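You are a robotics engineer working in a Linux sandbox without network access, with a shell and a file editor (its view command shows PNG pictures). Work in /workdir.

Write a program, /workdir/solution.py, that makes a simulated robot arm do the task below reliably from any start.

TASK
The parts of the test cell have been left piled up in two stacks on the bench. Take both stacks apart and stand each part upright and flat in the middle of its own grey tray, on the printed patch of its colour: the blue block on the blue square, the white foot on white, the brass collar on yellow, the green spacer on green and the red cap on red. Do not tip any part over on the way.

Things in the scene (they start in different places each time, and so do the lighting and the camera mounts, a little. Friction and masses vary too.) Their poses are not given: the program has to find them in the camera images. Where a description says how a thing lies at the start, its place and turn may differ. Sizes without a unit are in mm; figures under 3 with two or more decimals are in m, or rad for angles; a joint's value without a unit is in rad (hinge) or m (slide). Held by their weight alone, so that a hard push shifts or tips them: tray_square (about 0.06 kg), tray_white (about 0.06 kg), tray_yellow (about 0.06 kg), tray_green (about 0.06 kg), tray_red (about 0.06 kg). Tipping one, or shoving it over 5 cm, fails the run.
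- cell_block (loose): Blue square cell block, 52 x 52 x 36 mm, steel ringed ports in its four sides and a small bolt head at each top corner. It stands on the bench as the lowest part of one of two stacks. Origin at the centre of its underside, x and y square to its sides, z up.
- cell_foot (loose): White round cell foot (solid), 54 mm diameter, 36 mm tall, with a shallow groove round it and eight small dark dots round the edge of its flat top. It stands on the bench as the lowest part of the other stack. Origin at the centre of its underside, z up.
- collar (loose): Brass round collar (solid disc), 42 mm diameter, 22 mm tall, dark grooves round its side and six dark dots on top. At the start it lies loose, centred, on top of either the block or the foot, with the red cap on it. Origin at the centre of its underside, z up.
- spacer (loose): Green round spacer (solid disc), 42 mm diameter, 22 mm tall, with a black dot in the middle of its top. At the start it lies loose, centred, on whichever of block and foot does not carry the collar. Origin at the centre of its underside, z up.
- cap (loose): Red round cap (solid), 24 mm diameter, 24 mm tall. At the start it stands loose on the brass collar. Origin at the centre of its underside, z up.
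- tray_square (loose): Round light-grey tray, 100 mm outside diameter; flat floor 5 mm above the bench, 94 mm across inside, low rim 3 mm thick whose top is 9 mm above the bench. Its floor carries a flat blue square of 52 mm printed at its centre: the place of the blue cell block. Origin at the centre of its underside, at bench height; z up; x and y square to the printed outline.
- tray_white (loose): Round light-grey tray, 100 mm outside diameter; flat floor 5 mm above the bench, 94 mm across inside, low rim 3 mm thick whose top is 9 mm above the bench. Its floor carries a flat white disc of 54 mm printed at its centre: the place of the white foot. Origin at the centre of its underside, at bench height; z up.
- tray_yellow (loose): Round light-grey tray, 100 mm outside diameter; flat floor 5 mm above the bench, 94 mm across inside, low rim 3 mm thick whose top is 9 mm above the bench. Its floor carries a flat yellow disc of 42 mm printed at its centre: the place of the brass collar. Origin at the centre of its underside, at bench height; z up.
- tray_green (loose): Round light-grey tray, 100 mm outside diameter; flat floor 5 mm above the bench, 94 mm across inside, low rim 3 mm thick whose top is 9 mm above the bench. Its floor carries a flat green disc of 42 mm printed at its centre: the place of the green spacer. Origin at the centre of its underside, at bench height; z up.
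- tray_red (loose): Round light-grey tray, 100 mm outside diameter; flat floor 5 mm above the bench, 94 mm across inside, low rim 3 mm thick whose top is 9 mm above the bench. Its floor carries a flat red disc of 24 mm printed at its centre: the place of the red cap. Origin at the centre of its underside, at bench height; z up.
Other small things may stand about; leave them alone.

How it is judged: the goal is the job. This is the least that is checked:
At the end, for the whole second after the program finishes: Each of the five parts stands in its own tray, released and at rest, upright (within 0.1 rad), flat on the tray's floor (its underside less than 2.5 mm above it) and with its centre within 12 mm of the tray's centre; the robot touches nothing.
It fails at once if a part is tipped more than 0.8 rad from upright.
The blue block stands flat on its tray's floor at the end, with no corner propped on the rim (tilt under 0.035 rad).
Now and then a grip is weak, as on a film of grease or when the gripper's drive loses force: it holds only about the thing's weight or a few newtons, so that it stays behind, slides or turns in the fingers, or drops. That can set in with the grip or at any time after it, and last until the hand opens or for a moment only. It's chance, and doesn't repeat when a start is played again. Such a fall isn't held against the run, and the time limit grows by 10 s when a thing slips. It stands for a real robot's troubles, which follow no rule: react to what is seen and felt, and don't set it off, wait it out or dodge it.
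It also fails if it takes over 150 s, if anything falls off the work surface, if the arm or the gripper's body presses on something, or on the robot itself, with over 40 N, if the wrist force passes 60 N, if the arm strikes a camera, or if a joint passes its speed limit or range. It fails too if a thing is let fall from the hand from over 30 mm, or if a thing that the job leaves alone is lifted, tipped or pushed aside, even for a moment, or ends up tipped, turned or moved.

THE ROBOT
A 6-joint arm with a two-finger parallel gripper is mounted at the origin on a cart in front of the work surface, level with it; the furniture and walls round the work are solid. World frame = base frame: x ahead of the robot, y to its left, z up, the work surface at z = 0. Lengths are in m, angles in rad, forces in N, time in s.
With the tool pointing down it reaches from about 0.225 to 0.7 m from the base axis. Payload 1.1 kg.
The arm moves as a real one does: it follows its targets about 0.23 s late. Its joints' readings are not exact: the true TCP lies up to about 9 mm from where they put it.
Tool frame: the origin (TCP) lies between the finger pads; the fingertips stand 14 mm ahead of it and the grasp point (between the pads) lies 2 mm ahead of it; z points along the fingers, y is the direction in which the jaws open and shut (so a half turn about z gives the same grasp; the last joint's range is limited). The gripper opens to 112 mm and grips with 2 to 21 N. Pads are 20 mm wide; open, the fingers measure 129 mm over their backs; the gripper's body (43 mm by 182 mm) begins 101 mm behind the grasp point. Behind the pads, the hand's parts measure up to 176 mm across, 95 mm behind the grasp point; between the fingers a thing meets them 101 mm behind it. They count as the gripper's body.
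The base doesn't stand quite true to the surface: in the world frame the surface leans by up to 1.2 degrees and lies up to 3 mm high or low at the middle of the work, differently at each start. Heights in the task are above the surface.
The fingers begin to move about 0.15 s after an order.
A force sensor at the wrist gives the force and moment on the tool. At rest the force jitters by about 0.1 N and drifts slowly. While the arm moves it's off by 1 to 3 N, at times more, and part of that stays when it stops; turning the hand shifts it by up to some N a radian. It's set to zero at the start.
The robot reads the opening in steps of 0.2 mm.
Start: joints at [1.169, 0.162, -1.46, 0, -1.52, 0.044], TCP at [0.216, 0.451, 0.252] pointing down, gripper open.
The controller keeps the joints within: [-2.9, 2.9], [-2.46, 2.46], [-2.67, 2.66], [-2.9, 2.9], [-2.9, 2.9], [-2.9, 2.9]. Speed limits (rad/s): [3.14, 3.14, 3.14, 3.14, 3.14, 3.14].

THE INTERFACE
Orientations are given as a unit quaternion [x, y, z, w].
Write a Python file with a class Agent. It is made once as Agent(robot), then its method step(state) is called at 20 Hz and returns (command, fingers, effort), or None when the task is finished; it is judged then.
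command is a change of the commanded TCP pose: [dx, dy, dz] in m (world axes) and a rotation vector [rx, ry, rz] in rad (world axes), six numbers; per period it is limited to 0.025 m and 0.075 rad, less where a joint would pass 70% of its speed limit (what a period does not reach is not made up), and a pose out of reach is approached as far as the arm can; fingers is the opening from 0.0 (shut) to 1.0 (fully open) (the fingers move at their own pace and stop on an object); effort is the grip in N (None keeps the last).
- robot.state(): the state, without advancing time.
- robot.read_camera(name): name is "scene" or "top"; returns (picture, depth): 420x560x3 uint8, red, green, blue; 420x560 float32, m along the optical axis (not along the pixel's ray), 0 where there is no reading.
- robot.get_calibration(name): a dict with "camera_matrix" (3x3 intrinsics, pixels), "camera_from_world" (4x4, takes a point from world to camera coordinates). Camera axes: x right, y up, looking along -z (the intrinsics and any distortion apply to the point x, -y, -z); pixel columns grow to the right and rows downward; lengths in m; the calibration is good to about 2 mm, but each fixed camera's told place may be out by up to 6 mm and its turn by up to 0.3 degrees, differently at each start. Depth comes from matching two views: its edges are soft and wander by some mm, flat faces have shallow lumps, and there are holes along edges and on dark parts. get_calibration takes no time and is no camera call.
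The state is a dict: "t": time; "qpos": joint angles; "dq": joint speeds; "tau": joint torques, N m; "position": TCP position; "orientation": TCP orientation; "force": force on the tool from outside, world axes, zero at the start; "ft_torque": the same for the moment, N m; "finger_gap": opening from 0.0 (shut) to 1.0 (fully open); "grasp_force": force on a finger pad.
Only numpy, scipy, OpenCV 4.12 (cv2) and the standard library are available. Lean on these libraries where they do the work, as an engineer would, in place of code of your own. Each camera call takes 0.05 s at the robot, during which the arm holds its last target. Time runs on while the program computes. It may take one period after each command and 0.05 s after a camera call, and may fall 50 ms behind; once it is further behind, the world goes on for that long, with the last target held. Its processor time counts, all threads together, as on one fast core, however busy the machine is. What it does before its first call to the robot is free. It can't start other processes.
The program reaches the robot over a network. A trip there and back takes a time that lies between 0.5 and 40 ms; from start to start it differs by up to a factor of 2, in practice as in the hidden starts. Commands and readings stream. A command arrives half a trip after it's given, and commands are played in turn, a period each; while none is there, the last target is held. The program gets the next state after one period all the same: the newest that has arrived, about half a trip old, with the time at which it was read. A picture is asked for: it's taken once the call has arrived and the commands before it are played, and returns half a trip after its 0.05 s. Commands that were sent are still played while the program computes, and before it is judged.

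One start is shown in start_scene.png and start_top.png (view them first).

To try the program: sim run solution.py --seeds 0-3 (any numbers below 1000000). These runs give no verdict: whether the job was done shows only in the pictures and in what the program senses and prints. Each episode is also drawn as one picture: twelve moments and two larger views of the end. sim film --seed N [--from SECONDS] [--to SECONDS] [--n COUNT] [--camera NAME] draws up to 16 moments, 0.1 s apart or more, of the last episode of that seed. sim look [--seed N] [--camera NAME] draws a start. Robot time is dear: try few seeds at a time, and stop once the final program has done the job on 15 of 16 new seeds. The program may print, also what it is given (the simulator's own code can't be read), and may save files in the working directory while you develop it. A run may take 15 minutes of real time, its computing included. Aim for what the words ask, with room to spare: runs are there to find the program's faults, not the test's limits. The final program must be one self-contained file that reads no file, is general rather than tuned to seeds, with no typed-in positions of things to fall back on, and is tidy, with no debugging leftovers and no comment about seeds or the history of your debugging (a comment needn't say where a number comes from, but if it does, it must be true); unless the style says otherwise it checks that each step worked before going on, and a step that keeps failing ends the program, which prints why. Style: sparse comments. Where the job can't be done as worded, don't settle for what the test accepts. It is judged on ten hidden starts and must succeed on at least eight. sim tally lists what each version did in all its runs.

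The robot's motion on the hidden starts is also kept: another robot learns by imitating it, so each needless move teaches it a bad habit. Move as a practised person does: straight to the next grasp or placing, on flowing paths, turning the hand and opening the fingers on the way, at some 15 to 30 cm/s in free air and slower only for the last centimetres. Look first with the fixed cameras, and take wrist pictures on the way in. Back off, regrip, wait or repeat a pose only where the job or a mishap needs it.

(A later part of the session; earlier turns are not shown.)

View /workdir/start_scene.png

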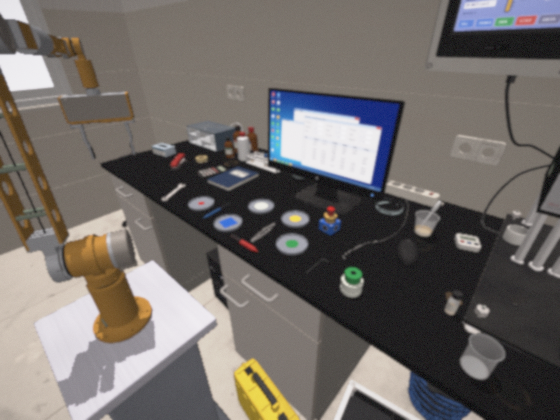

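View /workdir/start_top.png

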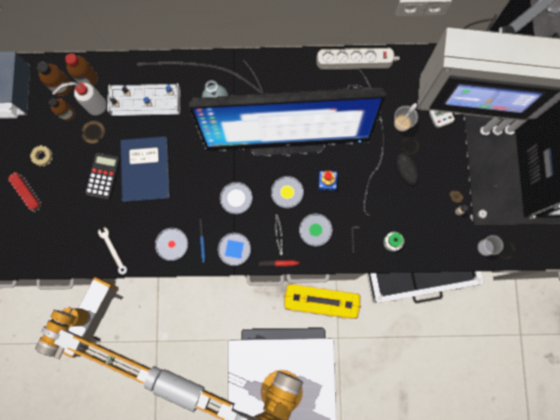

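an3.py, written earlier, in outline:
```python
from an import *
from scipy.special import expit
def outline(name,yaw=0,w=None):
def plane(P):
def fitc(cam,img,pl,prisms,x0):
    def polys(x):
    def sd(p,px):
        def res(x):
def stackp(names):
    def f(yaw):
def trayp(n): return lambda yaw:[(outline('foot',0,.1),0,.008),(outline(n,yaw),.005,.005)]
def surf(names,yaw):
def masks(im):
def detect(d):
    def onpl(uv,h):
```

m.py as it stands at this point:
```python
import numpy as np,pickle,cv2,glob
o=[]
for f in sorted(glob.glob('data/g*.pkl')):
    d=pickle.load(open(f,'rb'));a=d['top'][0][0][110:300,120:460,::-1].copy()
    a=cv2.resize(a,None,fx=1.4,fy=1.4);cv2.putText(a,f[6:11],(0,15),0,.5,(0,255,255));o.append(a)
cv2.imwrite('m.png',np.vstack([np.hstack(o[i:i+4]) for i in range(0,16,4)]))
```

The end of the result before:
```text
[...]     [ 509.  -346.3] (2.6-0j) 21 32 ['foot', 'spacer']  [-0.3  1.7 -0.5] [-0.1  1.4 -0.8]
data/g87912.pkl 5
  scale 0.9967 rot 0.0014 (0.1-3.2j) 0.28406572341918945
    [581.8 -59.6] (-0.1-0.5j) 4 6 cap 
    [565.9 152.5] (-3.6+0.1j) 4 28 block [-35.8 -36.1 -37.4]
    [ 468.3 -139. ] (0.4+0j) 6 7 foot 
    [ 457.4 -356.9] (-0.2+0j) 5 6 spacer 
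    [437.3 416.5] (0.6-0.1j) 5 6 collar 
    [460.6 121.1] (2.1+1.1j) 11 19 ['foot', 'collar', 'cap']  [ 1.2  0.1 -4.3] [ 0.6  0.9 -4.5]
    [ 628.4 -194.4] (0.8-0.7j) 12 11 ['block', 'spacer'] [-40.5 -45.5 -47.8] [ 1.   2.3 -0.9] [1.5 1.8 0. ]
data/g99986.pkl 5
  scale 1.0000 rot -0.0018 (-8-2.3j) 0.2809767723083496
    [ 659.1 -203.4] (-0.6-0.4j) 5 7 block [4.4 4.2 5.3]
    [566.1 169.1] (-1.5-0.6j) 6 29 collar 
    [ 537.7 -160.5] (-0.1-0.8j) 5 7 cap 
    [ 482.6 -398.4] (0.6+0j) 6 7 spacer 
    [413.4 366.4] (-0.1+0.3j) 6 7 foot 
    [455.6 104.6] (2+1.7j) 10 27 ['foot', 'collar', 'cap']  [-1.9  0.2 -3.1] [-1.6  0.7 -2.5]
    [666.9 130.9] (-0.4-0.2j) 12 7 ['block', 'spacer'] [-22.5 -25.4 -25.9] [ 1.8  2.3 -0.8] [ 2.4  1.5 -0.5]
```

```bash
cd /workdir; cat > an4.py <<'E'
from an3 import *
np.set_printoptions(precision=4)
log,sh=pickle.load(open('data/p22583.pkl','rb'))
Q=np.array([s['qpos'] for s,c in log]);P=np.array([s['position'] for s,c in log]);Z=np.array([R.from_quat(s['orientation']).as_matrix()[:,2] for s,c in log])
r=P[:,0]*np.cos(Q[:,0])+P[:,1]*np.sin(Q[:,0]);zr=Z[:,0]*np.cos(Q[:,0])+Z[:,1]*np.sin(Q[:,0]);a=Q[:,1];b=Q[:,1]-Q[:,2];o=np.ones(len(r))
A=np.r_[np.c_[o,0*o,np.sin(a),np.sin(b),zr],np.c_[0*o,o,np.cos(a),np.cos(b),Z[:,2]]];c=np.linalg.lstsq(A,np.r_[r,P[:,2]],rcond=None);print(c[:2])
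np.set_printoptions(precision=0)
for f in('22583','06275','50307'):
  d=pickle.load(open(f'data/g{f}.pkl','rb'));P=Cam(d['scene_cal']).cloud(d['scene'][0][1]).reshape(-1,3);P=P[(P[:,0]>.5)&(P[:,0]<.9)]
  for z in np.arange(.06,.45,.04):
    print('%.2f'%z,np.array([np.median(np.r_[P[(abs(P[:,1]-y)<.02)&(abs(P[:,2]-z)<.01),0],np.inf]) for y in np.arange(-.4,.4,.05)])*1000)
d=pickle.load(open(f'data/g50307.pkl','rb'));cam=Cam(d['top_cal']);print(cam.cloud(d['top'][0][1])[172:177,340:345].mean((0,1))*1000)
im=np.zeros((500,1400,3),'u1')
for dd in sh[2:5]+sh[7:]:
  st=dd['st'];Rm=R.from_quat(st['orientation']).as_matrix()
  for n in('top','scene'):
    L=(Cam(dd[n+'_cal']).cloud(dd[n][0][1]).reshape(-1,3)-st['position'])@Rm*1000
    L=L[(abs(L[:,0])<100)&(abs(L[:,1])<130)&(L[:,2]<30)&(L[:,2]>-460)].astype(int)
    im[L[:,2]+465,L[:,0]+200]=im[L[:,2]+465,L[:,1]+600]=(0,255,0) if n=='top' else 255
for x in range(0,800,50): cv2.line(im,(x,0),(x,500),(0,0,120))
cv2.imwrite('m.png',im[:,:800])
E
python3 an4.py
```

View /workdir/m.png

```text
(array([0.0006, 0.1976, 0.3835, 0.4378, 0.3015]), array([0.]))
0.06 [839.  inf  inf  inf  inf  inf  inf 786. 618.  inf  inf  inf  inf  inf  inf  inf]
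0.10 [873.  inf  inf 754. 759. 755. 757. 753. 762. 745. 758. 744. 743.  inf  inf  inf]
0.14 [ inf  inf 734. 731. 729. 729. 725. 727. 724. 721. 719. 715. 718.  inf  inf  inf]
0.18 [ inf  inf 737. 737. 735. 734. 732. 731. 729. 729. 725. 723. 724.  inf  inf  inf]
0.22 [ inf  inf 741. 739. 738. 737. 735. 733. 731. 731. 730. 727. 728.  inf  inf  inf]
0.26 [ inf  inf 743. 743. 742. 740. 738. 736. 736. 734. 733. 729. 729.  inf  inf  inf]
0.30 [ inf  inf 746. 747. 745. 744. 741. 741. 739. 737. 736. 733. 732.  inf  inf  inf]
0.34 [ inf  inf 749. 749. 748. 747. 744. 742. 741. 739. 737. 737. 734.  inf  inf  inf]
0.38 [ inf  inf 751. 753. 752. 748. 746. 745. 745. 742. 740. 739. 740.  inf  inf  inf]
0.42 [ inf  inf 755. 755. 754. 751. 750. 748. 746. 745. 742. 743. 741.  inf  inf  inf]
0.06 [850.  inf  inf  inf  inf  inf  inf 613. 790.  inf  inf  inf  inf  inf  inf 862.]
0.10 [852.  inf  inf 758. 744. 740. 741.  inf 742. 741. 740. 741. 744.  inf  inf  inf]
0.14 [ inf  inf 742. 741. 738. 737. 735. 734. 730. 730. 729. 728. 727.  inf  inf  inf]
0.18 [ inf  inf 746. 746. 744. 744. 740. 738. 737. 736. 733. 730. 729.  inf  inf  inf]
0.22 [ inf  inf 748. 749. 748. 745. 744. 742. 741. 738. 737. 735. 733. 759.  inf  inf]
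0.26 [ inf  inf 756. 752. 752. 748. 747. 745. 744. 744. 740. 739. 738.  inf  inf  inf]
0.30 [ inf  inf 756. 755. 754. 753. 749. 750. 749. 746. 742. 742. 740. 768. 831.  inf]
0.34 [ inf  inf 762. 759. 757. 758. 753. 753. 751. 750. 748. 745. 745.  inf  inf  inf]
0.38 [ inf  inf 762. 763. 760. 758. 758. 755. 754. 752. 750. 749. 748. 777.  inf  inf]
0.42 [inf inf inf inf inf inf inf inf inf inf inf inf inf inf inf inf]
0.06 [845. 853.  inf 840.  inf  inf  inf 791. 789.  inf 511.  inf 635. 673.  inf 864.]
0.10 [856.  inf  inf 765. 755.  inf 743. 746. 750. 744. 733. 748. 730. 753. 819.  inf]
0.14 [ inf  inf  inf 740. 738. 736. 735. 733. 732. 729. 728. 728. 725. 752.  inf  inf]
0.18 [ inf  inf  inf 746. 745. 742. 741. 739. 736. 736. 734. 731. 732.  inf  inf  inf]
0.22 [ inf  inf  inf 748. 747. 746. 744. 742. 740. 740. 736. 736. 733.  inf  inf  inf]
0.26 [ inf  inf  inf 751. 749. 748. 746. 745. 743. 742. 741. 737. 737.  inf  inf  inf]
0.30 [ inf  inf  inf 753. 752. 750. 750. 748. 746. 744. 743. 741. 737.  inf  inf  inf]
0.34 [ inf  inf  inf 757. 756. 754. 752. 750. 748. 747. 745. 745. 741.  inf  inf  inf]
0.38 [ inf  inf  inf 761. 759. 756. 755. 753. 751. 750. 748. 747. 747.  inf  inf  inf]
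0.42 [ inf  inf  inf 761. 761. 758. 758.  inf 755. 753. 750.  inf  inf  inf  inf  inf]
[ 676. -223.   -1.]
```

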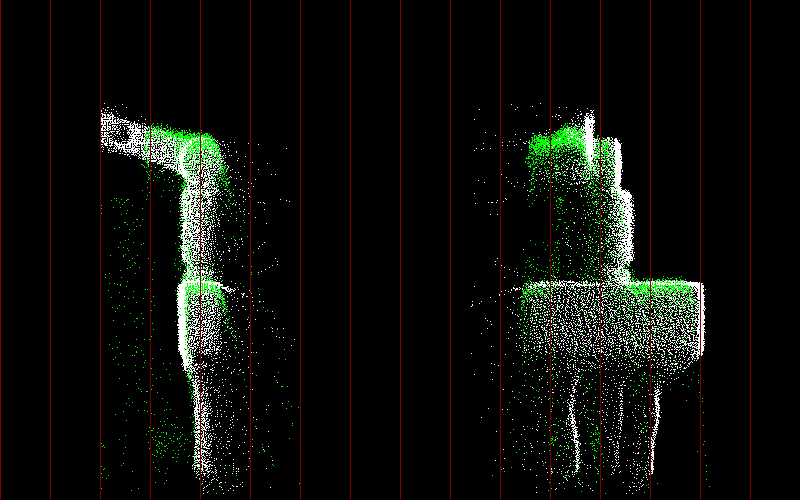

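```bash
cd /workdir; cat > solution.py <<'E'
"""Take two stacks of cell parts apart and stand each part in its own tray.

Planning is done in the bench frame: the scene camera's world, levelled so that the bench is z = 0.
The same camera measures the hand, so that its mounting error and the arm's error cancel.
"""
import itertools
from dataclasses import dataclass

import cv2
import numpy as np
from scipy import ndimage, optimize, spatial, special
from scipy.spatial.transform import Rotation

DT = 0.05
UP = np.array([0.0, 0.0, 1.0])
START_TCP, START_YAW = np.array([0.216, 0.451, 0.252]), 1.125
STROKE, TIP = 0.112, 0.014
BODY_LO, BODY_HI = np.array([-0.0215, -0.091, -0.183]), np.array([0.0215, 0.091, -0.108])
TRAY_RADIUS, TRAY_FLOOR, TRAY_RIM = 0.050, 0.005, 0.009
# Width, height, and height of the fingertips above the part's underside when it is gripped.
SIZES = {
    "block": (0.052, 0.036, 0.014),
    "foot": (0.054, 0.036, 0.014),
    "collar": (0.042, 0.022, 0.007),
    "spacer": (0.042, 0.022, 0.007),
    "cap": (0.024, 0.024, 0.006),
}
GRIP = 15.0
JAW_ROOM = 0.028
SPEED, TURN_RATE, CREEP = 0.27, 1.1, 0.015
HEADROOM = 0.020
TOUCH_FORCE, BUMP_FORCE = 2.5, 9.0
PLACE_TOLERANCE = 0.008
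TRIES = 5
DEPTH_SHIFT = np.array([0.5, 0.0])
PICTURE_AGE = 0.03


class Failure(Exception):
    """The job cannot go on."""


class Mishap(Exception):
    """A step went wrong and can be tried again."""


@dataclass(eq=False)
class Part:
    name: str
    xy: np.ndarray = None
    z: float = 0.0
    yaw: float = 0.0
    tray_xy: np.ndarray = None
    tray_yaw: float = 0.0
    placed: bool = False
    checked: bool = True
    tries: int = 0

    def __post_init__(self):
        self.width, self.height, self.tip_height = SIZES[self.name]
        self.square = self.name == "block"
        self.radius = self.width * (np.sqrt(0.5) if self.square else 0.5)

    @property
    def top(self):
        return self.z + self.height

    def prism(self, xy, yaw, z=None):
        z = self.z if z is None else z
        return outline(xy, self.radius, yaw, self.square), z, z + self.height

    def tray_prisms(self, xy, yaw):
        return [(outline(xy, TRAY_RADIUS), 0.0, TRAY_RIM),
                (outline(xy, self.radius, yaw, self.square), TRAY_FLOOR, TRAY_FLOOR)]


# Geometry

def norm(v):
    return np.linalg.norm(v, axis=-1)


def at_height(xy, z):
    xy = np.asarray(xy, float)
    return np.concatenate([xy, np.broadcast_to(z, xy.shape[:-1])[..., None]], -1)


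def outline(xy, radius, yaw=0.0, square=False):
    angles = yaw + np.pi / 4 + np.linspace(0, 2 * np.pi, 4 if square else 24, endpoint=False)
    return xy + radius * np.c_[np.cos(angles), np.sin(angles)]


def outside(polygon, pixels):
    """Signed distance of pixels from a convex polygon's edges."""
    polygon = polygon[cv2.convexHull(polygon.astype(np.float32), returnPoints=False)[:, 0]]
    edges = np.roll(polygon, -1, 0) - polygon
    normals = edges[:, ::-1] * [1, -1] / norm(edges)[:, None]
    return (pixels @ normals.T - (normals * polygon).sum(1)).max(1)


def hand_rotation(yaw, lean=0.0):
    """Tool pointing down, its top leaning back towards the robot about the jaws' axis."""
    return Rotation.from_euler("ZYX", [yaw, -lean, np.pi])


def box_distance(points, lo, hi):
    gap = np.maximum(np.subtract(lo, points), points - hi)
    return norm(np.maximum(gap, 0)) + np.minimum(gap.max(-1), 0)


def hand_distance(points, tcp, rotation, opening):
    local = (points - tcp) @ rotation.as_matrix()
    local[:, 1] = abs(local[:, 1])
    return np.min([
        box_distance(local, [-0.011, opening / 2, -0.095], [0.011, opening / 2 + 0.011, TIP]),
        box_distance(local, BODY_LO, [*BODY_HI[:2], -0.093]),
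        box_distance(local, [-0.026, -0.03, -0.34], [0.026, 0.03, BODY_LO[2]])], 0)


def body_surface():
    """Points and normals on the faces of the gripper's body, kept away from its edges."""
    points, normals = [], []
    for axis, side in itertools.product(range(3), (-1, 1)):
        ticks = [np.arange(lo + 0.008, hi - 0.008, 0.004) for lo, hi in zip(BODY_LO, BODY_HI)]
        ticks[axis] = [BODY_HI[axis] if side > 0 else BODY_LO[axis]]
        face = np.stack(np.meshgrid(*ticks), -1).reshape(-1, 3)
        if axis == 2:
            face = face[abs(face[:, 1]) > 0.035]
        points.append(face)
        normals.append(np.tile(side * np.eye(3)[axis], (len(face), 1)))
    return np.vstack(points), np.vstack(normals)


# Vision

class Camera:
    def __init__(self, robot, name):
        calibration = robot.get_calibration(name)
        matrix = np.asarray(calibration["camera_matrix"])
        pose = np.linalg.inv(calibration["camera_from_world"])
        self.robot, self.name = robot, name
        self.focal, self.centre = matrix.diagonal()[:2] * [1, -1], matrix[:2, 2]
        self.axes, self.origin = pose[:3, :3], pose[:3, 3]
        self.picture = self.depth = None

    def shoot(self):
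        self.picture, self.depth = self.robot.read_camera(self.name)

    def remount(self, rotation, shift):
        self.axes, self.origin = rotation.as_matrix() @ self.axes, rotation.apply(self.origin) + shift

    def project(self, points):
        local = (points - self.origin) @ self.axes
        return self.centre + self.focal * local[..., :2] / -local[..., 2:]

    def rays(self, pixels):
        return at_height((pixels - self.centre) / self.focal, -1.0) @ self.axes.T

    def on_level(self, pixels, z):
        rays = self.rays(pixels)
        return self.origin[:2] + rays[..., :2] * (z - self.origin[2]) / rays[..., 2:]

    def all_pixels(self):
        return np.stack(np.indices(self.depth.shape)[::-1], -1)

    def points(self, pixels):
        """What the depth picture sees at whole pixels; NaN where it has no reading."""
        pixels = np.clip(pixels, 0, np.array(self.depth.shape[::-1]) - 1)
        depth = self.depth[pixels[..., 1], pixels[..., 0], None]
        return self.origin + self.rays(pixels - DEPTH_SHIFT) * np.where(depth > 0, depth, np.nan)

    def level(self):
        """Fit the bench's plane and make it z = 0; returns the motion that does so."""
        cloud = self.points(self.all_pixels()[::2, ::2])
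        cloud = cloud[in_reach(cloud) & (abs(cloud[..., 2]) < 0.03)]
        design = at_height(cloud[:, :2], 1.0)
        a, b, c = optimize.least_squares(lambda plane: design @ plane - cloud[:, 2], np.zeros(3),
                                         lambda _: design, loss="cauchy", f_scale=0.002).x
        motion = Rotation.from_rotvec([-b, a, 0]), -c * UP
        self.remount(*motion)
        return motion

    def colour_mask(self, name):
        hue, saturation, value = cv2.split(cv2.cvtColor(self.picture, cv2.COLOR_RGB2HSV))
        if name == "foot":
            return (saturation < 50) & (value > 120)
        low, span = {"cap": (170, 18), "collar": (12, 26), "spacer": (50, 35), "block": (100, 24)}[name]
        return ((hue.astype(int) - low) % 180 < span) & (saturation > 80) & (value > 55)

    def faces(self, prisms):
        """The image polygons of upright prisms: each one's silhouette, then its top."""
        polygons = []
        for shape, bottom, top in prisms:
            lid = self.project(at_height(shape, top))
            if top > bottom:
                polygons.append(np.vstack([lid, self.project(at_height(shape, bottom))]))
            polygons.append(lid)
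        return polygons

    def pixels_near(self, polygons, margin):
        corners = np.vstack(polygons)
        lo = np.maximum(corners.min(0) - margin, 0).astype(int)
        hi = np.minimum(corners.max(0) + margin + 1, self.depth.shape[::-1]).astype(int)
        pixels = np.mgrid[lo[0]:hi[0], lo[1]:hi[1]].reshape(2, -1).T
        return pixels[np.min([outside(p, pixels) for p in polygons], 0) < margin]

    def fit(self, model, xy, yaws, backdrop=()):
        """Match a drawing of model(xy, yaw), its faces' colours left free, to the picture."""
        def misfit(pose):
            weights, uncovered = [], 1.0
            moving = [special.expit(outside(p, pixels) / -0.55) for p in self.faces(model(pose[:2], pose[2]))]
            for cover in (fixed + moving)[::-1]:
                weights.append(cover * uncovered)
                uncovered = uncovered * (1 - cover)
            w = np.array(weights + [uncovered])
            return (w.T @ np.linalg.solve(w @ w.T + 1e-3 * np.eye(len(w)), w @ seen) - seen).ravel()

        starts = [np.r_[xy, yaw] for yaw in yaws]
        for _ in range(2):
            pixels = self.pixels_near([p for s in starts for p in self.faces(model(s[:2], s[2]))], 3)
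            seen = self.picture[pixels[:, 1], pixels[:, 0]].astype(float)
            fixed = [special.expit(outside(p, pixels) / -0.55) for p in self.faces(backdrop)]
            start = min(starts, key=lambda s: abs(misfit(s)).sum())
            result = optimize.least_squares(misfit, start, x_scale=[0.003, 0.003, 0.1],
                                            loss="soft_l1", f_scale=10, max_nfev=6)
            starts = [result.x]
        return result.x[:2], result.x[2], np.sqrt(np.mean(result.fun ** 2))


def in_reach(points):
    return (points[..., 0] > 0.3) & (norm(points[..., :2]) < 0.77)


def trial_yaws(square):
    return np.arange(6) * np.pi / 12 if square else [0.0]


def find_trays(top, heights, parts):
    radius = TRAY_RADIUS * top.focal[0] / top.origin[2]
    size = int(1.3 * radius)
    ring = norm(np.moveaxis(np.mgrid[-size:size + 1, -size:size + 1], 0, -1)) / radius
    disc, surround = ring < 0.95, (ring > 1.07) & (ring < 1.22)
    brightness = top.picture.max(2)
    on_bench = in_reach(top.on_level(top.all_pixels(), 0.0)) & (abs(heights) < 0.025)
    bright = brightness > np.median(brightness[on_bench]) + 45
    score = cv2.filter2D(bright.astype(np.float32), -1, disc / disc.sum() - surround / surround.sum()) * on_bench
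    centres = []
    for _ in parts:
        _, best, _, centre = cv2.minMaxLoc(score)
        if best < 0.5:
            raise Failure(f"only {len(centres)} trays were found")
        centres.append(centre)
        cv2.circle(score, centre, int(1.6 * radius), 0, -1)
    masks = [top.colour_mask(part.name) for part in parts]
    match = [[mask[v - 2:v + 3, u - 2:u + 3].mean() for u, v in centres] for mask in masks]
    for i, j in zip(*optimize.linear_sum_assignment(match, maximize=True)):
        part = parts[i]
        if match[i][j] < 0.4:
            raise Failure(f"no tray has the {part.name}'s colour")
        guess = top.on_level(np.array(centres[j]), TRAY_FLOOR)
        part.tray_xy, part.tray_yaw, _ = top.fit(part.tray_prisms, guess, trial_yaws(part.square))


def pile_model(pile):
    return lambda xy, yaw: [part.prism(xy, yaw) for part in pile]


def find_stacks(top, heights, parts):
    block, foot, collar, spacer, cap = parts
    pixels = top.all_pixels()
    level = top.on_level(pixels, block.height)
    blue = top.colour_mask("block")
    found = []
    for upper in ([collar, cap], [spacer]):
        height = block.height + sum(part.height for part in upper)
        mask = top.colour_mask(upper[-1].name) & in_reach(level) & (abs(heights - height) < 0.025)
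        _, best, _, pixel = cv2.minMaxLoc(cv2.GaussianBlur(mask.astype(np.float32), (0, 0), 3))
        if best < 0.2:
            raise Failure(f"the stack with the {upper[-1].name} was not found")
        xy = top.on_level(np.array(pixel), height)
        found.append(((blue & (norm(level - xy) < 0.04)).sum(), xy, upper))
    piles = []
    for base, (_, xy, upper) in zip((foot, block), sorted(found, key=lambda f: f[0])):
        pile = [base] + upper
        for lower, part in zip(pile, upper):
            part.z = lower.top
        xy, base.yaw, _ = top.fit(pile_model(pile), xy, trial_yaws(base.square))
        for part in pile:
            part.xy = xy
        piles.append(pile)
    return piles


def align_cameras(top, scene, parts, piles):
    """Move the top camera, and all that it has found, into the scene camera's frame."""
    things = [(p.tray_prisms, p.tray_xy, p.tray_yaw) for p in parts]
    things += [(pile_model(pile), pile[0].xy, pile[0].yaw) for pile in piles]
    source = at_height([xy for _, xy, _ in things], 0.0)
    target = at_height([scene.fit(model, xy, [yaw])[0] for model, xy, yaw in things], 0.0)

    def misfit(motion):
        return (Rotation.from_rotvec(motion[2] * UP).apply(source) + [*motion[:2], 0] - target).ravel()

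    x, y, angle = optimize.least_squares(misfit, [*np.median(target - source, 0)[:2], 0],
                                         loss="cauchy", f_scale=0.0015).x
    rotation = Rotation.from_rotvec(angle * UP)
    top.remount(rotation, [x, y, 0])
    for part in parts:
        part.xy, part.tray_xy = rotation.apply(at_height([part.xy, part.tray_xy], 0.0))[:, :2] + [x, y]
        part.yaw += angle
        part.tray_yaw += angle


def solid_points(camera):
    """The camera's cloud and where it is free of the smear along depth edges."""
    depth = cv2.medianBlur(camera.depth, 5 if camera.name == "top" else 3)
    step = cv2.morphologyEx(depth, cv2.MORPH_GRADIENT, np.ones((3, 3)))
    cloud = camera.origin + camera.rays(camera.all_pixels() - DEPTH_SHIFT) * depth[..., None]
    return cloud, (depth > 0) & (step < 0.04)


def find_clutter(cameras, parts, tcp):
    """Points on everything that stands on the bench, other than the parts and the trays."""
    clouds = []
    for camera in cameras:
        cloud, solid = solid_points(camera)
        for polygon in camera.faces([part.prism(part.xy, part.yaw) for part in parts]):
            solid[tuple(camera.pixels_near([polygon], 4).T[::-1])] = False
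        lowest = 0.012 if camera.name == "top" else 0.007
        cloud = cloud[solid & (cloud[..., 2] > lowest) & (cloud[..., 2] < 0.5)]
        clouds.append(cloud[(cloud[:, 0] > 0.3) & (norm(cloud[:, :2]) < 0.95)])
    cloud = np.vstack(clouds)
    cloud = cloud[(norm(cloud[:, :2] - tcp[:2]) > 0.14) | (cloud[:, 2] < tcp[2] - 0.05)]
    cloud = cloud[spatial.distance.cdist(cloud[:, :2], [p.tray_xy for p in parts]).min(1) > TRAY_RADIUS + 0.006]
    return cloud[np.unique(np.round(cloud / 0.008) @ [1e6, 1e3, 1], return_index=True)[1]]


class HandEye:
    """Least-squares map of how far the hand stands, in the scene camera, from where its joints put it."""

    def __init__(self):
        self.information = np.diag(1 / np.repeat([0.012, 0.007, 0.012, 0.002], [3, 6, 1, 2]) ** 2)
        self.evidence = np.zeros(12)
        self.weights = np.zeros(12)
        self.surface = body_surface()

    @staticmethod
    def features(tcp, rotation):
        x, y = tcp[:2] - [0.5, 0.0]
        eye = np.eye(3)
        return np.c_[eye, x * eye, y * eye, [-y, x, 0], rotation.as_matrix()[:, :2]]

    def offset(self, tcp, rotation):
        return self.features(tcp, rotation) @ self.weights

    def doubt(self, tcp, rotation):
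        features = self.features(tcp, rotation)
        return np.sqrt(np.linalg.eigvalsh(features @ np.linalg.solve(self.information, features.T))[-1])

    def measure(self, camera, tcp, rotation):
        """Slide the body's faces onto the depth picture; returns the shift and its covariance."""
        points, normals = rotation.apply(self.surface[0]) + tcp, rotation.apply(self.surface[1])
        sight = camera.origin - points
        facing = (sight * normals).sum(1) > 0.25 * norm(sight)
        points, normals = points[facing], normals[facing]
        shift = self.offset(tcp, rotation)
        for scale in (0.012, 0.008, 0.005, 0.003, 0.003, 0.003):
            gap = camera.points(np.round(camera.project(points + shift) + DEPTH_SHIFT).astype(int)) - points - shift
            near = norm(gap) < 4 * scale + 0.004
            error = (gap[near] * normals[near]).sum(1)
            weighted = normals[near].T / (1 + (error / scale) ** 2) ** 2
            support = weighted @ normals[near]
            shift = shift + np.linalg.solve(support + np.eye(3), weighted @ error)
        return shift, 0.006 ** 2 * np.linalg.inv(support + 0.01 * np.eye(3)) + 0.0008 ** 2 * np.eye(3)

    def update(self, camera, tcp, rotation, velocity):
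        shift, covariance = self.measure(camera, tcp, rotation)
        covariance += 0.02 ** 2 * np.outer(velocity, velocity)
        features = self.features(tcp, rotation)
        gain = features.T @ np.linalg.inv(covariance)
        self.information += gain @ features
        self.evidence += gain @ shift
        self.weights = np.linalg.solve(self.information, self.evidence)


# Paths

def ease(duration, ramp):
    """Progress from 0 to 1 at each period, the speed rising and falling smoothly over `ramp` seconds."""
    t = np.linspace(0, duration, int(np.ceil(duration / DT)) + 2)[1:-1]
    speed = np.sin(np.pi / 2 * np.minimum(np.minimum(t, duration - t) / min(ramp, duration / 2), 1)) ** 2
    return np.cumsum(speed) / speed.sum()


def vertical_ease(height):
    return ease(0.3 + abs(height) / 0.14, 0.45)


def delayed(progress, delay, length):
    return np.r_[np.zeros(delay), progress, np.ones(length)][:length]


def plan_path(start, goal, turn, obstacles, radius, underside):
    """Overlapping rise, crossing and descent. Returns the TCP's positions and the crossing's progress."""
    span = norm(goal[:2] - start[:2])
    s = np.linspace(0, 1, int(span / 0.004) + 3)
    line = start[:2] + s[:, None] * (goal - start)[:2]
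    near = spatial.distance.cdist(line, obstacles[:, :2]) < radius + 0.012
    floor = np.where(near, obstacles[:, 2], 0).max(1, initial=TRAY_RIM) + underside
    wanted = floor + HEADROOM
    wanted[[0, -1]] = np.maximum(wanted[[0, -1]], [start[2], goal[2]])
    hull = spatial.ConvexHull(np.r_[np.c_[s, wanted], [[0, -1], [1, -1]]]).vertices
    hull = np.sort(hull[hull < len(s)])
    cruise = np.interp(s, s[hull], wanted[hull])
    across = ease(max(np.hypot(span, cruise[0] - cruise[-1]) / SPEED, turn / TURN_RATE) + 0.5, 0.5)
    rise, fall = cruise[0] - start[2], cruise[-1] - goal[2]

    def head_start(height, progress, end):
        """Periods by which the vertical move must lead so as to clear what stands near that end."""
        vertical = vertical_ease(height)
        away = abs(progress - end) * span
        spare = np.interp(progress, s, cruise - floor) - np.minimum(0.004 + 0.5 * away, 0.6 * HEADROOM)
        for lead in range(len(vertical)):
            short = height * (1 - delayed(vertical[lead:], 0, len(progress)))
            if np.all((short <= spare) | (away < 0.002)):
                return lead
        return len(vertical)

    before, after = head_start(rise, across, 0), head_start(fall, across[::-1], 1)
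    length = max(before + len(across) + after, len(vertical_ease(rise)), len(vertical_ease(fall)))
    progress = delayed(across, before, length)
    z = ndimage.gaussian_filter1d(np.interp(progress, s, cruise), 1.5, mode="nearest")
    z -= (z[0] - start[2]) * (1 - delayed(vertical_ease(rise), 0, length))
    z -= (z[-1] - goal[2]) * (1 - delayed(vertical_ease(fall), 1, length))[::-1]
    return at_height(start[:2] + progress[:, None] * (goal - start)[:2], z), progress


class Agent:
    def __init__(self, robot):
        self.robot = robot
        self.parts = [Part(name) for name in SIZES]
        self.hand_eye = HandEye()
        self.sent = START_TCP, hand_rotation(START_YAW)
        self.opening = STROKE
        self.catch_up = np.zeros(3)
        self.velocity = np.zeros(3)
        self.forces = []
        self.held = None
        self.script = self.run()

    def step(self, state):
        self.state = state
        self.forces = self.forces[-9:] + [state["force"][2]]
        try:
            return next(self.script, None)
        except Failure as failure:
            print(f"Stopped: {failure}.")
            return None

    # The job

    def run(self):
        self.survey()
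        while True:
            while todo := [part for part in self.parts if not part.placed]:
                yield from self.transfer(self.next_part(todo))
            yield from self.final_check()
            if all(part.placed for part in self.parts):
                print("Done: all five parts stand in their trays.")
                return

    def survey(self):
        self.top, self.scene = self.cameras = [Camera(self.robot, name) for name in ("top", "scene")]
        self.top.shoot()
        self.scene.shoot()
        self.top.level()
        self.base_rotation, self.base_shift = self.scene.level()
        self.tcp, self.rotation = self.to_bench(*self.sent)
        heights = solid_points(self.top)[0][..., 2]
        find_trays(self.top, heights, self.parts)
        piles = find_stacks(self.top, heights, self.parts)
        align_cameras(self.top, self.scene, self.parts, piles)
        self.clutter = find_clutter(self.cameras, self.parts, self.tcp)

    def covers(self, upper, lower):
        return upper.z > lower.z + 0.01 and norm(upper.xy - lower.xy) < upper.radius + lower.radius - 0.01

    def next_part(self, todo):
        """The first part of the order that has the least empty travel."""
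        def travel(order):
            stops = [self.tcp[:2]] + [part.tray_xy for part in order]
            return sum(norm(part.xy - stop) for part, stop in zip(order, stops))

        orders = [order for order in itertools.permutations(todo)
                  if not any(self.covers(later, earlier) for earlier, later in itertools.combinations(order, 2))]
        return min(orders, key=travel)[0]

    def transfer(self, part):
        part.tries += 1
        if part.tries > TRIES:
            raise Failure(f"the {part.name} was not in its tray after {TRIES} tries")
        try:
            pick, place = self.choose_grasp(part)
            yield from self.pick(part, *pick)
            yield from self.place(part, *place)
        except Mishap as mishap:
            print(f"{self.state['t']:.1f} s: {mishap}; looking for the {part.name} again.")
            yield from self.recover(part)

    def pick(self, part, tcp, rotation):
        yield from self.move(tcp, rotation, part.width + JAW_ROOM)
        yield from self.wait(1.0, lambda: norm(self.lag()) < 0.005, self.watch_bump)
        self.opening = 0.0
        yield self.command()
        self.top.shoot()
        self.check_parts(self.top, skip=part)
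        yield from self.wait(1.5, lambda: self.state["grasp_force"] > 0.6 * GRIP)
        if abs(self.gap() - part.width) > 0.005:
            raise Mishap(f"the jaws closed to {1000 * self.gap():.0f} mm")
        self.held = part
        self.sight_hand()

    def place(self, part, tcp, rotation):
        touched = yield from self.move(tcp + 0.003 * UP, rotation)
        while not touched:
            if self.tcp[2] < tcp[2] - 0.012:
                raise Mishap("no tray was felt under the part")
            yield self.command(self.tcp - CREEP * DT * UP)
            self.watch_grip()
            touched = self.pressed(TOUCH_FORCE)
        self.held = None
        self.opening = part.width + JAW_ROOM
        yield self.command(self.tcp + max(self.lag()[2], 0) * UP)
        part.xy, part.z, part.yaw = part.tray_xy, TRAY_FLOOR, part.tray_yaw
        part.placed, part.checked = True, False
        self.sight_hand()
        self.check_parts(self.scene, skip=part)
        if not (yield from self.wait(2.0, lambda: self.gap() > part.width + 0.004)):
            raise Failure("the jaws do not open")

    def final_check(self):
        yield from self.lift(0.11)
        for attempt in range(3):
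            if attempt:
                yield from self.step_aside()
            for camera in self.cameras:
                camera.shoot()
                self.check_parts(camera)
            if all(part.checked for part in self.parts):
                return
        raise Failure("some parts were put down but cannot be seen to check them")

    def recover(self, part):
        self.held = None
        yield from self.brake()
        self.opening = max(self.gap(), part.width + JAW_ROOM)
        yield from self.wait(1.0, lambda: self.gap() > part.width + 0.004)
        yield from self.lift(max(self.tcp[2], max(p.top for p in self.parts if not p.placed) + 0.045))
        yield from self.relocate(part)

    def relocate(self, part):
        for attempt in range(3):
            if attempt:
                yield from self.step_aside()
            for camera in self.cameras:
                camera.shoot()
            if self.search(part):
                return
        raise Failure(f"the {part.name} cannot be found")

    # Looking

    def sight_hand(self):
        """Take a scene picture and learn from it where the hand really is."""
        before = self.state
        self.scene.shoot()
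        after = self.state = self.robot.state()
        interval = max(after["t"] - before["t"], DT)
        back = PICTURE_AGE / interval
        (tcp0, rotation0), (tcp1, rotation1) = self.reading(before), self.reading(after)
        rotation = Rotation.from_rotvec((rotation0 * rotation1.inv()).as_rotvec() * back) * rotation1
        old = self.hand_eye.offset(self.tcp, self.rotation)
        self.hand_eye.update(self.scene, tcp1 + back * (tcp0 - tcp1), rotation, (tcp1 - tcp0) / interval)
        self.catch_up += self.hand_eye.offset(self.tcp, self.rotation) - old

    def backdrop(self, part, xy):
        trays = [p for p in self.parts if norm(p.tray_xy - xy) < 0.14]
        under = [p for p in self.parts if p is not part and p.top < part.z + 0.01 and norm(p.xy - xy) < 0.05]
        return ([prism for p in trays for prism in p.tray_prisms(p.tray_xy, p.tray_yaw)]
                + [p.prism(p.xy, p.yaw) for p in sorted(under, key=lambda p: p.z)])

    def hidden(self, camera, part):
        silhouette, _ = camera.faces([part.prism(part.xy, part.yaw)])
        ranges = norm(camera.points(camera.pixels_near([silhouette], 2)) - camera.origin)
        nearest = norm(at_height(part.xy, part.top) - camera.origin) - part.radius - 0.025
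        return np.mean(ranges < nearest) > 0.03 or np.mean(np.isnan(ranges)) > 0.4

    def check_parts(self, camera, skip=None):
        """Measure the parts that have been put down and not yet seen since."""
        for part in self.parts:
            if part.checked or part is skip or self.hidden(camera, part):
                continue
            _, lid = camera.faces([part.prism(part.xy, part.yaw)])
            height = np.nanmedian(camera.points(camera.pixels_near([lid], -0.5))[:, 2])
            xy, yaw, _ = camera.fit(part.prism, part.xy, [part.yaw], self.backdrop(part, part.xy))
            error = norm(xy - part.tray_xy)
            part.xy, part.yaw, part.checked = xy, yaw, True
            part.placed = error < PLACE_TOLERANCE and abs(height - part.top) < 0.012
            print(f"{part.name}: {1000 * error:.1f} mm from its tray's centre, top at {1000 * height:.0f} mm.")

    def search(self, part):
        """Find a part wherever it has come to rest, in the latest pictures."""
        clutter = spatial.cKDTree(self.clutter)
        clouds = []
        for camera in self.cameras:
            cloud, solid = solid_points(camera)
            cloud = cloud[solid & camera.colour_mask(part.name) & (abs(cloud[..., 2] - 0.055) < 0.04)]
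            cloud = cloud[(cloud[:, 0] > 0.25) & (norm(cloud[:, :2]) < 0.8)]
            clouds.append(cloud[(clutter.query(cloud)[0] > 0.01)
                                & (hand_distance(cloud, self.tcp, self.rotation, self.gap()) > 0.012)])
        cloud = np.vstack(clouds)
        if len(cloud) < 12:
            return False
        crowd = spatial.cKDTree(cloud).query_ball_point(cloud, part.radius, return_length=True)
        cloud = cloud[norm(cloud - cloud[crowd.argmax()]) < 1.7 * part.radius]
        if len(cloud) < 12:
            return False
        top = np.percentile(cloud[:, 2], 85)
        part.xy = cloud[cloud[:, 2] > top - 0.006, :2].mean(0)
        part.z = max(top - part.height, 0.0)
        for camera in self.cameras:
            if not self.hidden(camera, part):
                part.xy, part.yaw, _ = camera.fit(part.prism, part.xy, trial_yaws(part.square), self.backdrop(part, part.xy))
                return True
        return False

    # Planning

    def obstacles(self, skip=None):
        points = [self.clutter]
        for part in self.parts:
            points.append(at_height(outline(part.tray_xy, TRAY_RADIUS), TRAY_RIM))
            if part is not skip:
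                points.append(at_height(outline(part.xy, part.radius), part.top))
        return np.vstack(points)

    def choose_grasp(self, part):
        """The least turned and leaning pair of poses that keeps the hand clear of everything."""
        lift = part.tip_height + TIP
        pick, place = at_height(part.xy, part.z + lift), at_height(part.tray_xy, TRAY_FLOOR + lift)
        if part.square:
            yaws = itertools.product(*[yaw % (np.pi / 2) + np.pi / 2 * np.arange(-2, 2) for yaw in (part.yaw, part.tray_yaw)])
        else:
            yaws = [pair for yaw in np.arange(-6, 7) * np.pi / 12 for pair in ((yaw, yaw), (yaw, 0.0))]
        options = [(a, b, lean) for a, b in yaws if max(abs(a), abs(b)) < 1.65 for lean in (0, 0.12, 0.24, 0.36)]
        options.sort(key=lambda o: abs(o[0]) + abs(o[1]) + abs(o[0] - o[1]) + 4 * o[2])
        points = self.obstacles(skip=part)
        tall = points[points[:, 2] > 0.1]
        low = points[(points[:, 2] > TRAY_RIM) & (points[:, 2] <= 0.1)]
        low = low[(norm(low[:, :2] - part.xy) > part.radius + 0.008) | (low[:, 2] > part.z + 0.004)]
        opening = part.width + JAW_ROOM
        best = -np.inf, None
        for a, b, lean in options:
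            poses = (pick, hand_rotation(a, lean)), (place, hand_rotation(b, lean))
            room = min(self.room(low, *pose, opening) for pose in poses) - 0.005
            for start, end in (((self.tcp, self.rotation), poses[0]), poses):
                turn = (end[1] * start[1].inv()).as_rotvec()
                for s in (0.25, 0.5, 0.75, 1.0):
                    rotation = Rotation.from_rotvec(s * turn) * start[1]
                    room = min(room, self.room(tall, start[0] + s * (end[0] - start[0]), rotation, opening) - 0.016)
            if room >= 0:
                return poses
            best = max(best, (room, poses), key=lambda option: option[0])
        if best[0] < -0.008:
            raise Failure(f"there is no room for the hand at the {part.name}")
        return best[1]

    @staticmethod
    def room(points, tcp, rotation, opening):
        points = points[norm(points[:, :2] - tcp[:2]) < 0.13]
        return hand_distance(points, tcp, rotation, opening).min(initial=1.0)

    # Moving

    def move(self, goal, rotation, opening=None):
        """Go over everything to the goal. Returns True if a held part touches down on the way."""
        part, first = self.held, self.rotation
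        turn = (rotation * first.inv()).as_rotvec()
        radius = max(self.opening, opening or 0, part.width if part else 0) / 2 + 0.012
        points = self.obstacles(skip=part)
        path, progress = plan_path(self.tcp, goal, norm(turn), points[points[:, 2] < 0.1], radius,
                                   TIP + (part.tip_height if part else 0.002))
        for i, (tcp, s) in enumerate(zip(path, progress)):
            left = len(path) - 1 - i
            if opening and s > 0.15:
                self.opening = opening
            yield self.command(tcp, Rotation.from_rotvec(s * turn) * first)
            if part:
                self.watch_grip()
            if s > 0.99:
                if not part:
                    self.watch_bump()
                elif self.pressed(2 * TOUCH_FORCE):
                    return True
            if left in (20, 7) and self.hand_eye.doubt(goal, rotation) > (0.005 if left > 7 else 0.0017):
                self.sight_hand()
        return False

    def lift(self, z):
        start = self.tcp
        if z > start[2] + 0.002:
            for s in vertical_ease(z - start[2]):
                yield self.command(start + s * (z - start[2]) * UP)
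        yield from self.wait(0.8, lambda: norm(self.lag()) < 0.006)

    def step_aside(self):
        """Swing the arm towards the middle of the bench and beyond, out of the cameras' way."""
        bearing = np.arctan2(self.tcp[1], self.tcp[0])
        bearing += 0.45 if bearing < 0.45 else -0.9
        yield from self.move(np.array([0.45 * np.cos(bearing), 0.45 * np.sin(bearing), 0.16]), hand_rotation(0.0))
        yield from self.wait(0.8, lambda: norm(self.lag()) < 0.006)

    def brake(self):
        velocity = self.velocity * [1, 1, self.velocity[2] > 0]
        for share in (0.8, 0.55, 0.3, 0.1):
            yield self.command(self.tcp + share * velocity * DT)

    def wait(self, seconds, done, watch=None):
        for _ in range(int(seconds / DT)):
            if done():
                return True
            yield self.command()
            if watch:
                watch()
        return done()

    def command(self, tcp=None, rotation=None):
        tcp = self.tcp if tcp is None else tcp
        self.tcp, self.velocity = tcp, (tcp - self.tcp) / DT
        self.rotation = self.rotation if rotation is None else rotation
        self.catch_up *= 0.7
        to_base = self.base_rotation.inv()
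        target = to_base.apply(tcp - self.hand_eye.offset(tcp, self.rotation) + self.catch_up - self.base_shift)
        shift = target - self.sent[0]
        turn = (to_base * self.rotation * self.sent[1].inv()).as_rotvec()
        shift, turn = shift / max(1, norm(shift) / 0.022), turn / max(1, norm(turn) / 0.07)
        self.sent = self.sent[0] + shift, Rotation.from_rotvec(turn) * self.sent[1]
        return np.r_[shift, turn], self.opening / STROKE, GRIP

    # Feeling

    def to_bench(self, position, rotation):
        return self.base_rotation.apply(position) + self.base_shift, self.base_rotation * rotation

    def reading(self, state):
        return self.to_bench(np.array(state["position"]), Rotation.from_quat(state["orientation"]))

    def lag(self):
        return self.state["position"] - self.sent[0]

    def gap(self):
        return self.state["finger_gap"] * STROKE

    def pressed(self, force):
        return self.forces[-1] - np.median(self.forces[:-2]) > force

    def watch_grip(self):
        if self.gap() < self.held.width - 0.007:
            raise Mishap("the part slipped out of the jaws")

    def watch_bump(self):
        if self.pressed(BUMP_FORCE):
            self.tcp = self.tcp + (self.lag()[2] + 0.003) * UP
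            raise Mishap("the fingers came down on something")
E
cat > tail.py <<'E'


import pickle as _p
_Base = Agent
class Agent(_Base):
    def __init__(self, robot):
        self.log=[]; self.shots=[]; self.meas=[]; outer=self
        class Rb:
            def state(s): return robot.state()
            def get_calibration(s,n): return robot.get_calibration(n)
            def read_camera(s,n):
                r=robot.read_camera(n); outer.shots.append((n,outer.state['t'],r)); return r
        super().__init__(Rb())
        up=self.hand_eye.update
        def update(cam,tcp,rot,vel):
            self.meas.append((self.state['t'],tcp,rot.as_quat(),vel,self.hand_eye.offset(tcp,rot),*self.hand_eye.measure(cam,tcp,rot))); up(cam,tcp,rot,vel)
        self.hand_eye.update=update
    def step(self, state):
        try: c=super().step(state)
        except Exception:
            import traceback; print(traceback.format_exc()); c=None
        self.log.append((state,c,getattr(self,'tcp',None),self.held and self.held.name,self.sent[0]))
        if c is None:
            cal={n:self.robot.get_calibration(n) for n in('top','scene')}
            k='%05d'%(abs(cal['top']['camera_from_world'][1,3])*1e7%1e5)
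            print('key',k)
            _p.dump(dict(log=self.log,shots=self.shots,meas=self.meas,cal=cal,parts=[vars(p) for p in self.parts]),open(f'data/r{k}.pkl','wb'))
        return c
E
cat > off.py <<'E'
import pickle,glob,time,numpy as np,solution as S
np.set_printoptions(precision=1,suppress=True,linewidth=200)
for f in sorted(glob.glob('data/g*.pkl')):
    d=pickle.load(open(f,'rb'))
    class Rb:
        def get_calibration(s,n): return d[n+'_cal']
        def read_camera(s,n): return d[n][0]
    a=S.Agent(Rb());t=time.process_time();a.survey();print(f,'%.2f'%(time.process_time()-t),len(a.clutter))
    todo=list(a.parts)
    while todo:
        t=time.process_time();p=a.next_part(todo);todo.remove(p);g=a.choose_grasp(p);t=time.process_time()-t;o=[]
        for (x,r),h in zip(g,(None,p)):
            a.held=h;pts=a.obstacles(h);path,pr=S.plan_path(a.tcp,x,0,pts[pts[:,2]<.1],.045,.02);a.tcp,a.rotation=x,r;o+=[x*1000,np.degrees(r.as_euler('ZYX')[:2]),len(path),int(path[:,2].max()*1000)]
        p.xy,p.z=p.tray_xy,.005
        print('  ',p.name,'%.3f'%t,*o)
E
OMP_NUM_THREADS=1 python3 off.py
```

```text
data/g03654.pkl 0.51 7434
   spacer 0.003 [484.9 173.7  57. ] [0. 0.] 44 262 [593.4 130.2  26. ] [0. 0.] 20 75
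   cap 0.002 [ 468.5 -162.7   78. ] [0. 0.] 42 121 [454.  326.2  25. ] [0. 0.] 49 97
   foot 0.002 [484.9 173.7  28. ] [0. 0.] 31 75 [ 563.7 -291.5   33. ] [0. 0.] 46 97
   collar 0.002 [ 468.5 -162.7   57. ] [0. 0.] 31 97 [ 421.7 -341.2   26. ] [0. 0.] 26 75
   block 0.002 [ 468.5 -162.7   28. ] [-47.3   0. ] 32 75 [ 602.5 -136.4   33. ] [-25.   0.] 22 49
data/g06275.pkl 0.52 7138
   spacer 0.003 [469.8 446.6  57. ] [0. 0.] 36 248 [495.5 107.   26. ] [0. 0.] 38 75
   cap 0.003 [608.  -37.3  78. ] [0. 0.] 33 121 [ 595.4 -267.1   25. ] [0. 0.] 30 97
   collar 0.003 [608.  -37.3  57. ] [0. 0.] 37 97 [658.1 181.3  26. ] [0. 0.] 29 75
   foot 0.002 [469.8 446.6  28. ] [0. 0.] 44 75 [ 512.6 -100.6   33. ] [0. 0.] 52 66
   block 0.002 [608.  -37.3  28. ] [-49.2   0. ] 28 80 [ 484.9 -427.    33. ] [-18.5   0. ] 41 80
data/g06584.pkl 0.50 7336
   spacer 0.004 [608.   95.6  57. ] [0. 0.] 54 258 [621. 222.  26.] [0. 0.] 21 75
   block 0.003 [608.   95.6  28. ] [30.7  0. ] 28 75 [ 471.6 -338.1   33. ] [39.8  0. ] 45 97
   cap 0.002 [626.6 -87.3  78. ] [0. 0.] 42 121 [ 513.2 -121.3   25. ] [0. 0.] 21 97
   collar 0.002 [626.6 -87.3  57. ] [0. 0.] 28 97 [ 598.3 -266.7   26. ] [0. 0.] 26 75
   foot 0.003 [626.6 -87.3  28. ] [0. 0.] 32 75 [501.7 342.6  33. ] [0. 0.] 45 53
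data/g12898.pkl 0.48 7156
   spacer 0.003 [448.9 150.7  57. ] [0. 0.] 44 262 [ 606.1 -299.    26. ] [0. 0.] 47 120
   cap 0.003 [ 636.3 -183.2   78. ] [0. 0.] 28 121 [472.3 426.2  25. ] [0. 0.] 59 97
   block 0.002 [448.9 150.7  28. ] [40.1  0. ] 40 75 [ 537.9 -444.8   33. ] [29.2  0. ] 56 49
   collar 0.003 [ 636.3 -183.2   57. ] [0. 0.] 40 97 [581.3  73.6  26. ] [0. 0.] 32 75
   foot 0.003 [ 636.3 -183.2   28. ] [0. 0.] 38 75 [573.4 -67.9  33. ] [0. 0.] 21 49
data/g13672.pkl 0.48 7543
   spacer 0.003 [461.6 174.1  57. ] [0. 0.] 43 239 [ 424.9 -128.1   26. ] [0. 0.] 35 75
   block 0.002 [461.6 174.1  28. ] [-3.9  0. ] 42 75 [ 604. -236.   33.] [-44.4   0. ] 44 49
   cap 0.004 [666.6 148.2  78. ] [0. 0.] 48 121 [617.  -40.1  25. ] [0. 0.] 27 97
   collar 0.003 [666.6 148.2  57. ] [0. 0.] 34 97 [560.1 103.5  26. ] [0. 0.] 20 75
   foot 0.003 [666.6 148.2  28. ] [0. 0.] 27 75 [ 450.  -369.4   33. ] [0. 0.] 53 80
data/g19906.pkl 0.47 7272
   spacer 0.003 [580.1 198.4  57. ] [0. 0.] 48 247 [ 458.2 -422.2   26. ] [0. 0.] 58 121
   cap 0.002 [ 550.1 -210.1   78. ] [0. 0.] 36 121 [ 462.9 -124.9   25. ] [0. 0.] 21 97
   collar 0.003 [ 550.1 -210.1   57. ] [0. 0.] 29 97 [630.2  71.4  26. ] [0. 0.] 34 75
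   block 0.002 [580.1 198.4  28. ] [49.2  0. ] 29 75 [480. 119.  33.] [13.2  0. ] 21 49
   foot 0.002 [ 550.1 -210.1   28. ] [0. 0.] 45 80 [427.8 413.2  33. ] [0. 0.] 59 81
data/g22169.pkl 0.48 7085
   spacer 0.003 [526.9 333.8  57. ] [0. 0.] 40 249 [ 616.8 -241.5   26. ] [0. 0.] 56 75
   cap 0.002 [ 436.6 -404.3   78. ] [0. 0.] 37 121 [652.6 212.9  25. ] [0. 0.] 61 97
   foot 0.002 [526.9 333.8  28. ] [0. 0.] 32 75 [607.9  -3.4  33. ] [0. 0.] 37 49
   collar 0.002 [ 436.6 -404.3   57. ] [0. 0.] 52 97 [517.9 138.1  26. ] [0. 0.] 53 75
   block 0.002 [ 436.6 -404.3   28. ] [8.9 0. ] 61 75 [ 504.  -109.7   33. ] [-9.3  0. ] 34 52
data/g22583.pkl 0.47 7208
   cap 0.004 [617.5  -0.   78. ] [0. 0.] 60 236 [635.8 225.1  25. ] [0. 0.] 30 97
   collar 0.003 [617.5  -0.   57. ] [0. 0.] 36 97 [542.5 124.3  26. ] [0. 0.] 22 75
   foot 0.002 [617.5  -0.   28. ] [0. 0.] 29 75 [ 515.7 -115.7   33. ] [0. 0.] 23 49
   spacer 0.002 [ 413.6 -137.9   57. ] [0. 0.] 27 97 [ 568.  -245.1   26. ] [0. 0.] 27 80
   block 0.002 [ 413.6 -137.9   28. ] [14.1  0. ] 32 80 [440.3 344.1  33. ] [5.3 0. ] 47 55
data/g50307.pkl 0.50 7132
   cap 0.004 [639.9 216.5  78. ] [0. 0.] 52 254 [ 597.3 -100.    25. ] [0. 0.] 36 97
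   spacer 0.002 [488.   78.2  57. ] [0. 0.] 35 97 [482.  446.4  26. ] [0. 0.] 40 75
   collar 0.003 [639.9 216.5  57. ] [0. 0.] 39 97 [ 682.7 -217.5   26. ] [0. 0.] 45 75
   block 0.003 [639.9 216.5  28. ] [27.6  0. ] 53 75 [ 436.  -125.3   33. ] [14.1  0. ] 41 75
   foot 0.002 [488.   78.2  28. ] [0. 0.] 35 80 [ 568.9 -283.4   33. ] [0. 0.] 39 68
data/g54591.pkl 0.48 7288
   spacer 0.003 [604.7 295.9  57. ] [0. 0.] 47 247 [483.4 385.1  26. ] [0. 0.] 23 75
   foot 0.002 [604.7 295.9  28. ] [0. 0.] 30 75 [ 452.9 -350.7   33. ] [0. 0.] 61 121
   cap 0.002 [512.5 126.2  78. ] [0. 0.] 55 121 [513.1 -94.8  25. ] [0. 0.] 29 97
   collar 0.002 [512.5 126.2  57. ] [0. 0.] 36 97 [632.3   0.4  26. ] [0. 0.] 26 75
   block 0.002 [512.5 126.2  28. ] [27.8  0. ] 31 75 [ 592.7 -310.7   33. ] [9.9 0. ] 44 68
data/g56484.pkl 0.48 7346
   spacer 0.003 [ 457.4 -385.3   57. ] [0. 0.] 79 245 [438.2 427.3  26. ] [0. 0.] 73 76
   cap 0.003 [ 543.6 -167.6   78. ] [0. 0.] 63 121 [420.8 149.8  25. ] [0. 0.] 38 97
   collar 0.002 [ 543.6 -167.6   57. ] [0. 0.] 45 97 [573.2 129.5  26. ] [0. 0.] 35 75
   block 0.002 [ 543.6 -167.6   28. ] [9.5 0. ] 41 75 [ 635.8 -245.7   33. ] [29.9  0. ] 20 49
   foot 0.002 [ 457.4 -385.3   28. ] [0. 0.] 36 80 [635.1 267.5  33. ] [0. 0.] 62 66
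data/g65134.pkl 0.50 6896
   spacer 0.003 [ 459.6 -132.6   57. ] [0. 0.] 62 247 [601.2 258.3  26. ] [0. 0.] 43 75
   cap 0.003 [ 490.4 -313.5   78. ] [0. 0.] 62 121 [649.5 -47.7  25. ] [0. 0.] 36 97
   collar 0.002 [ 490.4 -313.5   57. ] [0. 0.] 43 97 [447.7 363.4  26. ] [0. 0.] 63 76
   block 0.002 [ 459.6 -132.6   28. ] [-14.1   0. ] 57 75 [ 457.7 -437.    33. ] [16.3  0. ] 34 75
   foot 0.002 [ 490.4 -313.5   28. ] [0. 0.] 29 80 [578.5  86.1  33. ] [0. 0.] 42 49
data/g69364.pkl 0.49 7097
   spacer 0.004 [ 640.5 -206.    57. ] [0. 0.] 73 247 [540.3 128.5  26. ] [0. 0.] 36 121
   cap 0.003 [630.9  18.   78. ] [0. 0.] 30 121 [607.9 265.   25. ] [0. 0.] 31 97
   collar 0.003 [630.9  18.   57. ] [0. 0.] 38 97 [ 499.1 -442.5   26. ] [0. 0.] 48 76
   block 0.002 [ 640.5 -206.    28. ] [-15.2   0. ] 39 75 [ 539.1 -100.3   33. ] [33.5  0. ] 22 49
   foot 0.002 [630.9  18.   28. ] [0. 0.] 31 80 [449.  409.4  33. ] [0. 0.] 43 66
data/g73747.pkl 0.49 7352
   cap 0.003 [453.  318.3  78. ] [0. 0.] 37 264 [419.2 142.8  25. ] [0. 0.] 26 97
   collar 0.002 [453.  318.3  57. ] [0. 0.] 33 97 [619.9  69.5  26. ] [0. 0.] 35 75
   block 0.004 [453.  318.3  28. ] [17.5 -6.9] 42 75 [660.3 264.6  33. ] [10.9 -6.9] 27 49
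   spacer 0.002 [ 513.9 -346.9   57. ] [0. 0.] 66 97 [577.5 -96.7  26. ] [0. 0.] 32 75
   foot 0.002 [ 513.9 -346.9   28. ] [0. 0.] 38 75 [ 592.2 -271.2   33. ] [0. 0.] 20 49
data/g87912.pkl 0.47 7384
   cap 0.004 [460.5 118.5  78. ] [0. 0.] 47 236 [581.8 -62.6  25. ] [0. 0.] 29 97
   spacer 0.003 [ 628.3 -197.2   57. ] [0. 0.] 30 97 [ 457.6 -360.    26. ] [0. 0.] 30 75
   block 0.002 [ 628.3 -197.2   28. ] [-45.4   0. ] 36 75 [565.9 149.4  33. ] [-36.   0.] 38 68
   collar 0.002 [460.5 118.5  57. ] [0. 0.] 28 97 [437.1 413.3  26. ] [0. 0.] 34 75
   foot 0.002 [460.5 118.5  28. ] [0. 0.] 42 75 [ 468.6 -142.1   33. ] [0. 0.] 31 49
data/g99986.pkl 0.47 7345
   cap 0.003 [447.1 102.1  78. ] [0. 0.] 47 244 [ 529.  -163.3   25. ] [0. 0.] 33 97
   collar 0.002 [447.1 102.1  57. ] [0. 0.] 40 97 [557.8 166.3  26. ] [0. 0.] 21 75
   spacer 0.003 [658.7 128.3  57. ] [0. 0.] 27 97 [ 473.5 -400.9   26. ] [0. 0.] 54 75
   foot 0.002 [447.1 102.1  28. ] [0. 0.] 58 75 [405.2 363.8  33. ] [0. 0.] 31 49
   block 0.014 [658.7 128.3  28. ] [-25.4 -20.6] 46 80 [ 650.5 -206.4   33. ] [  4.1 -20.6] 36 49
```

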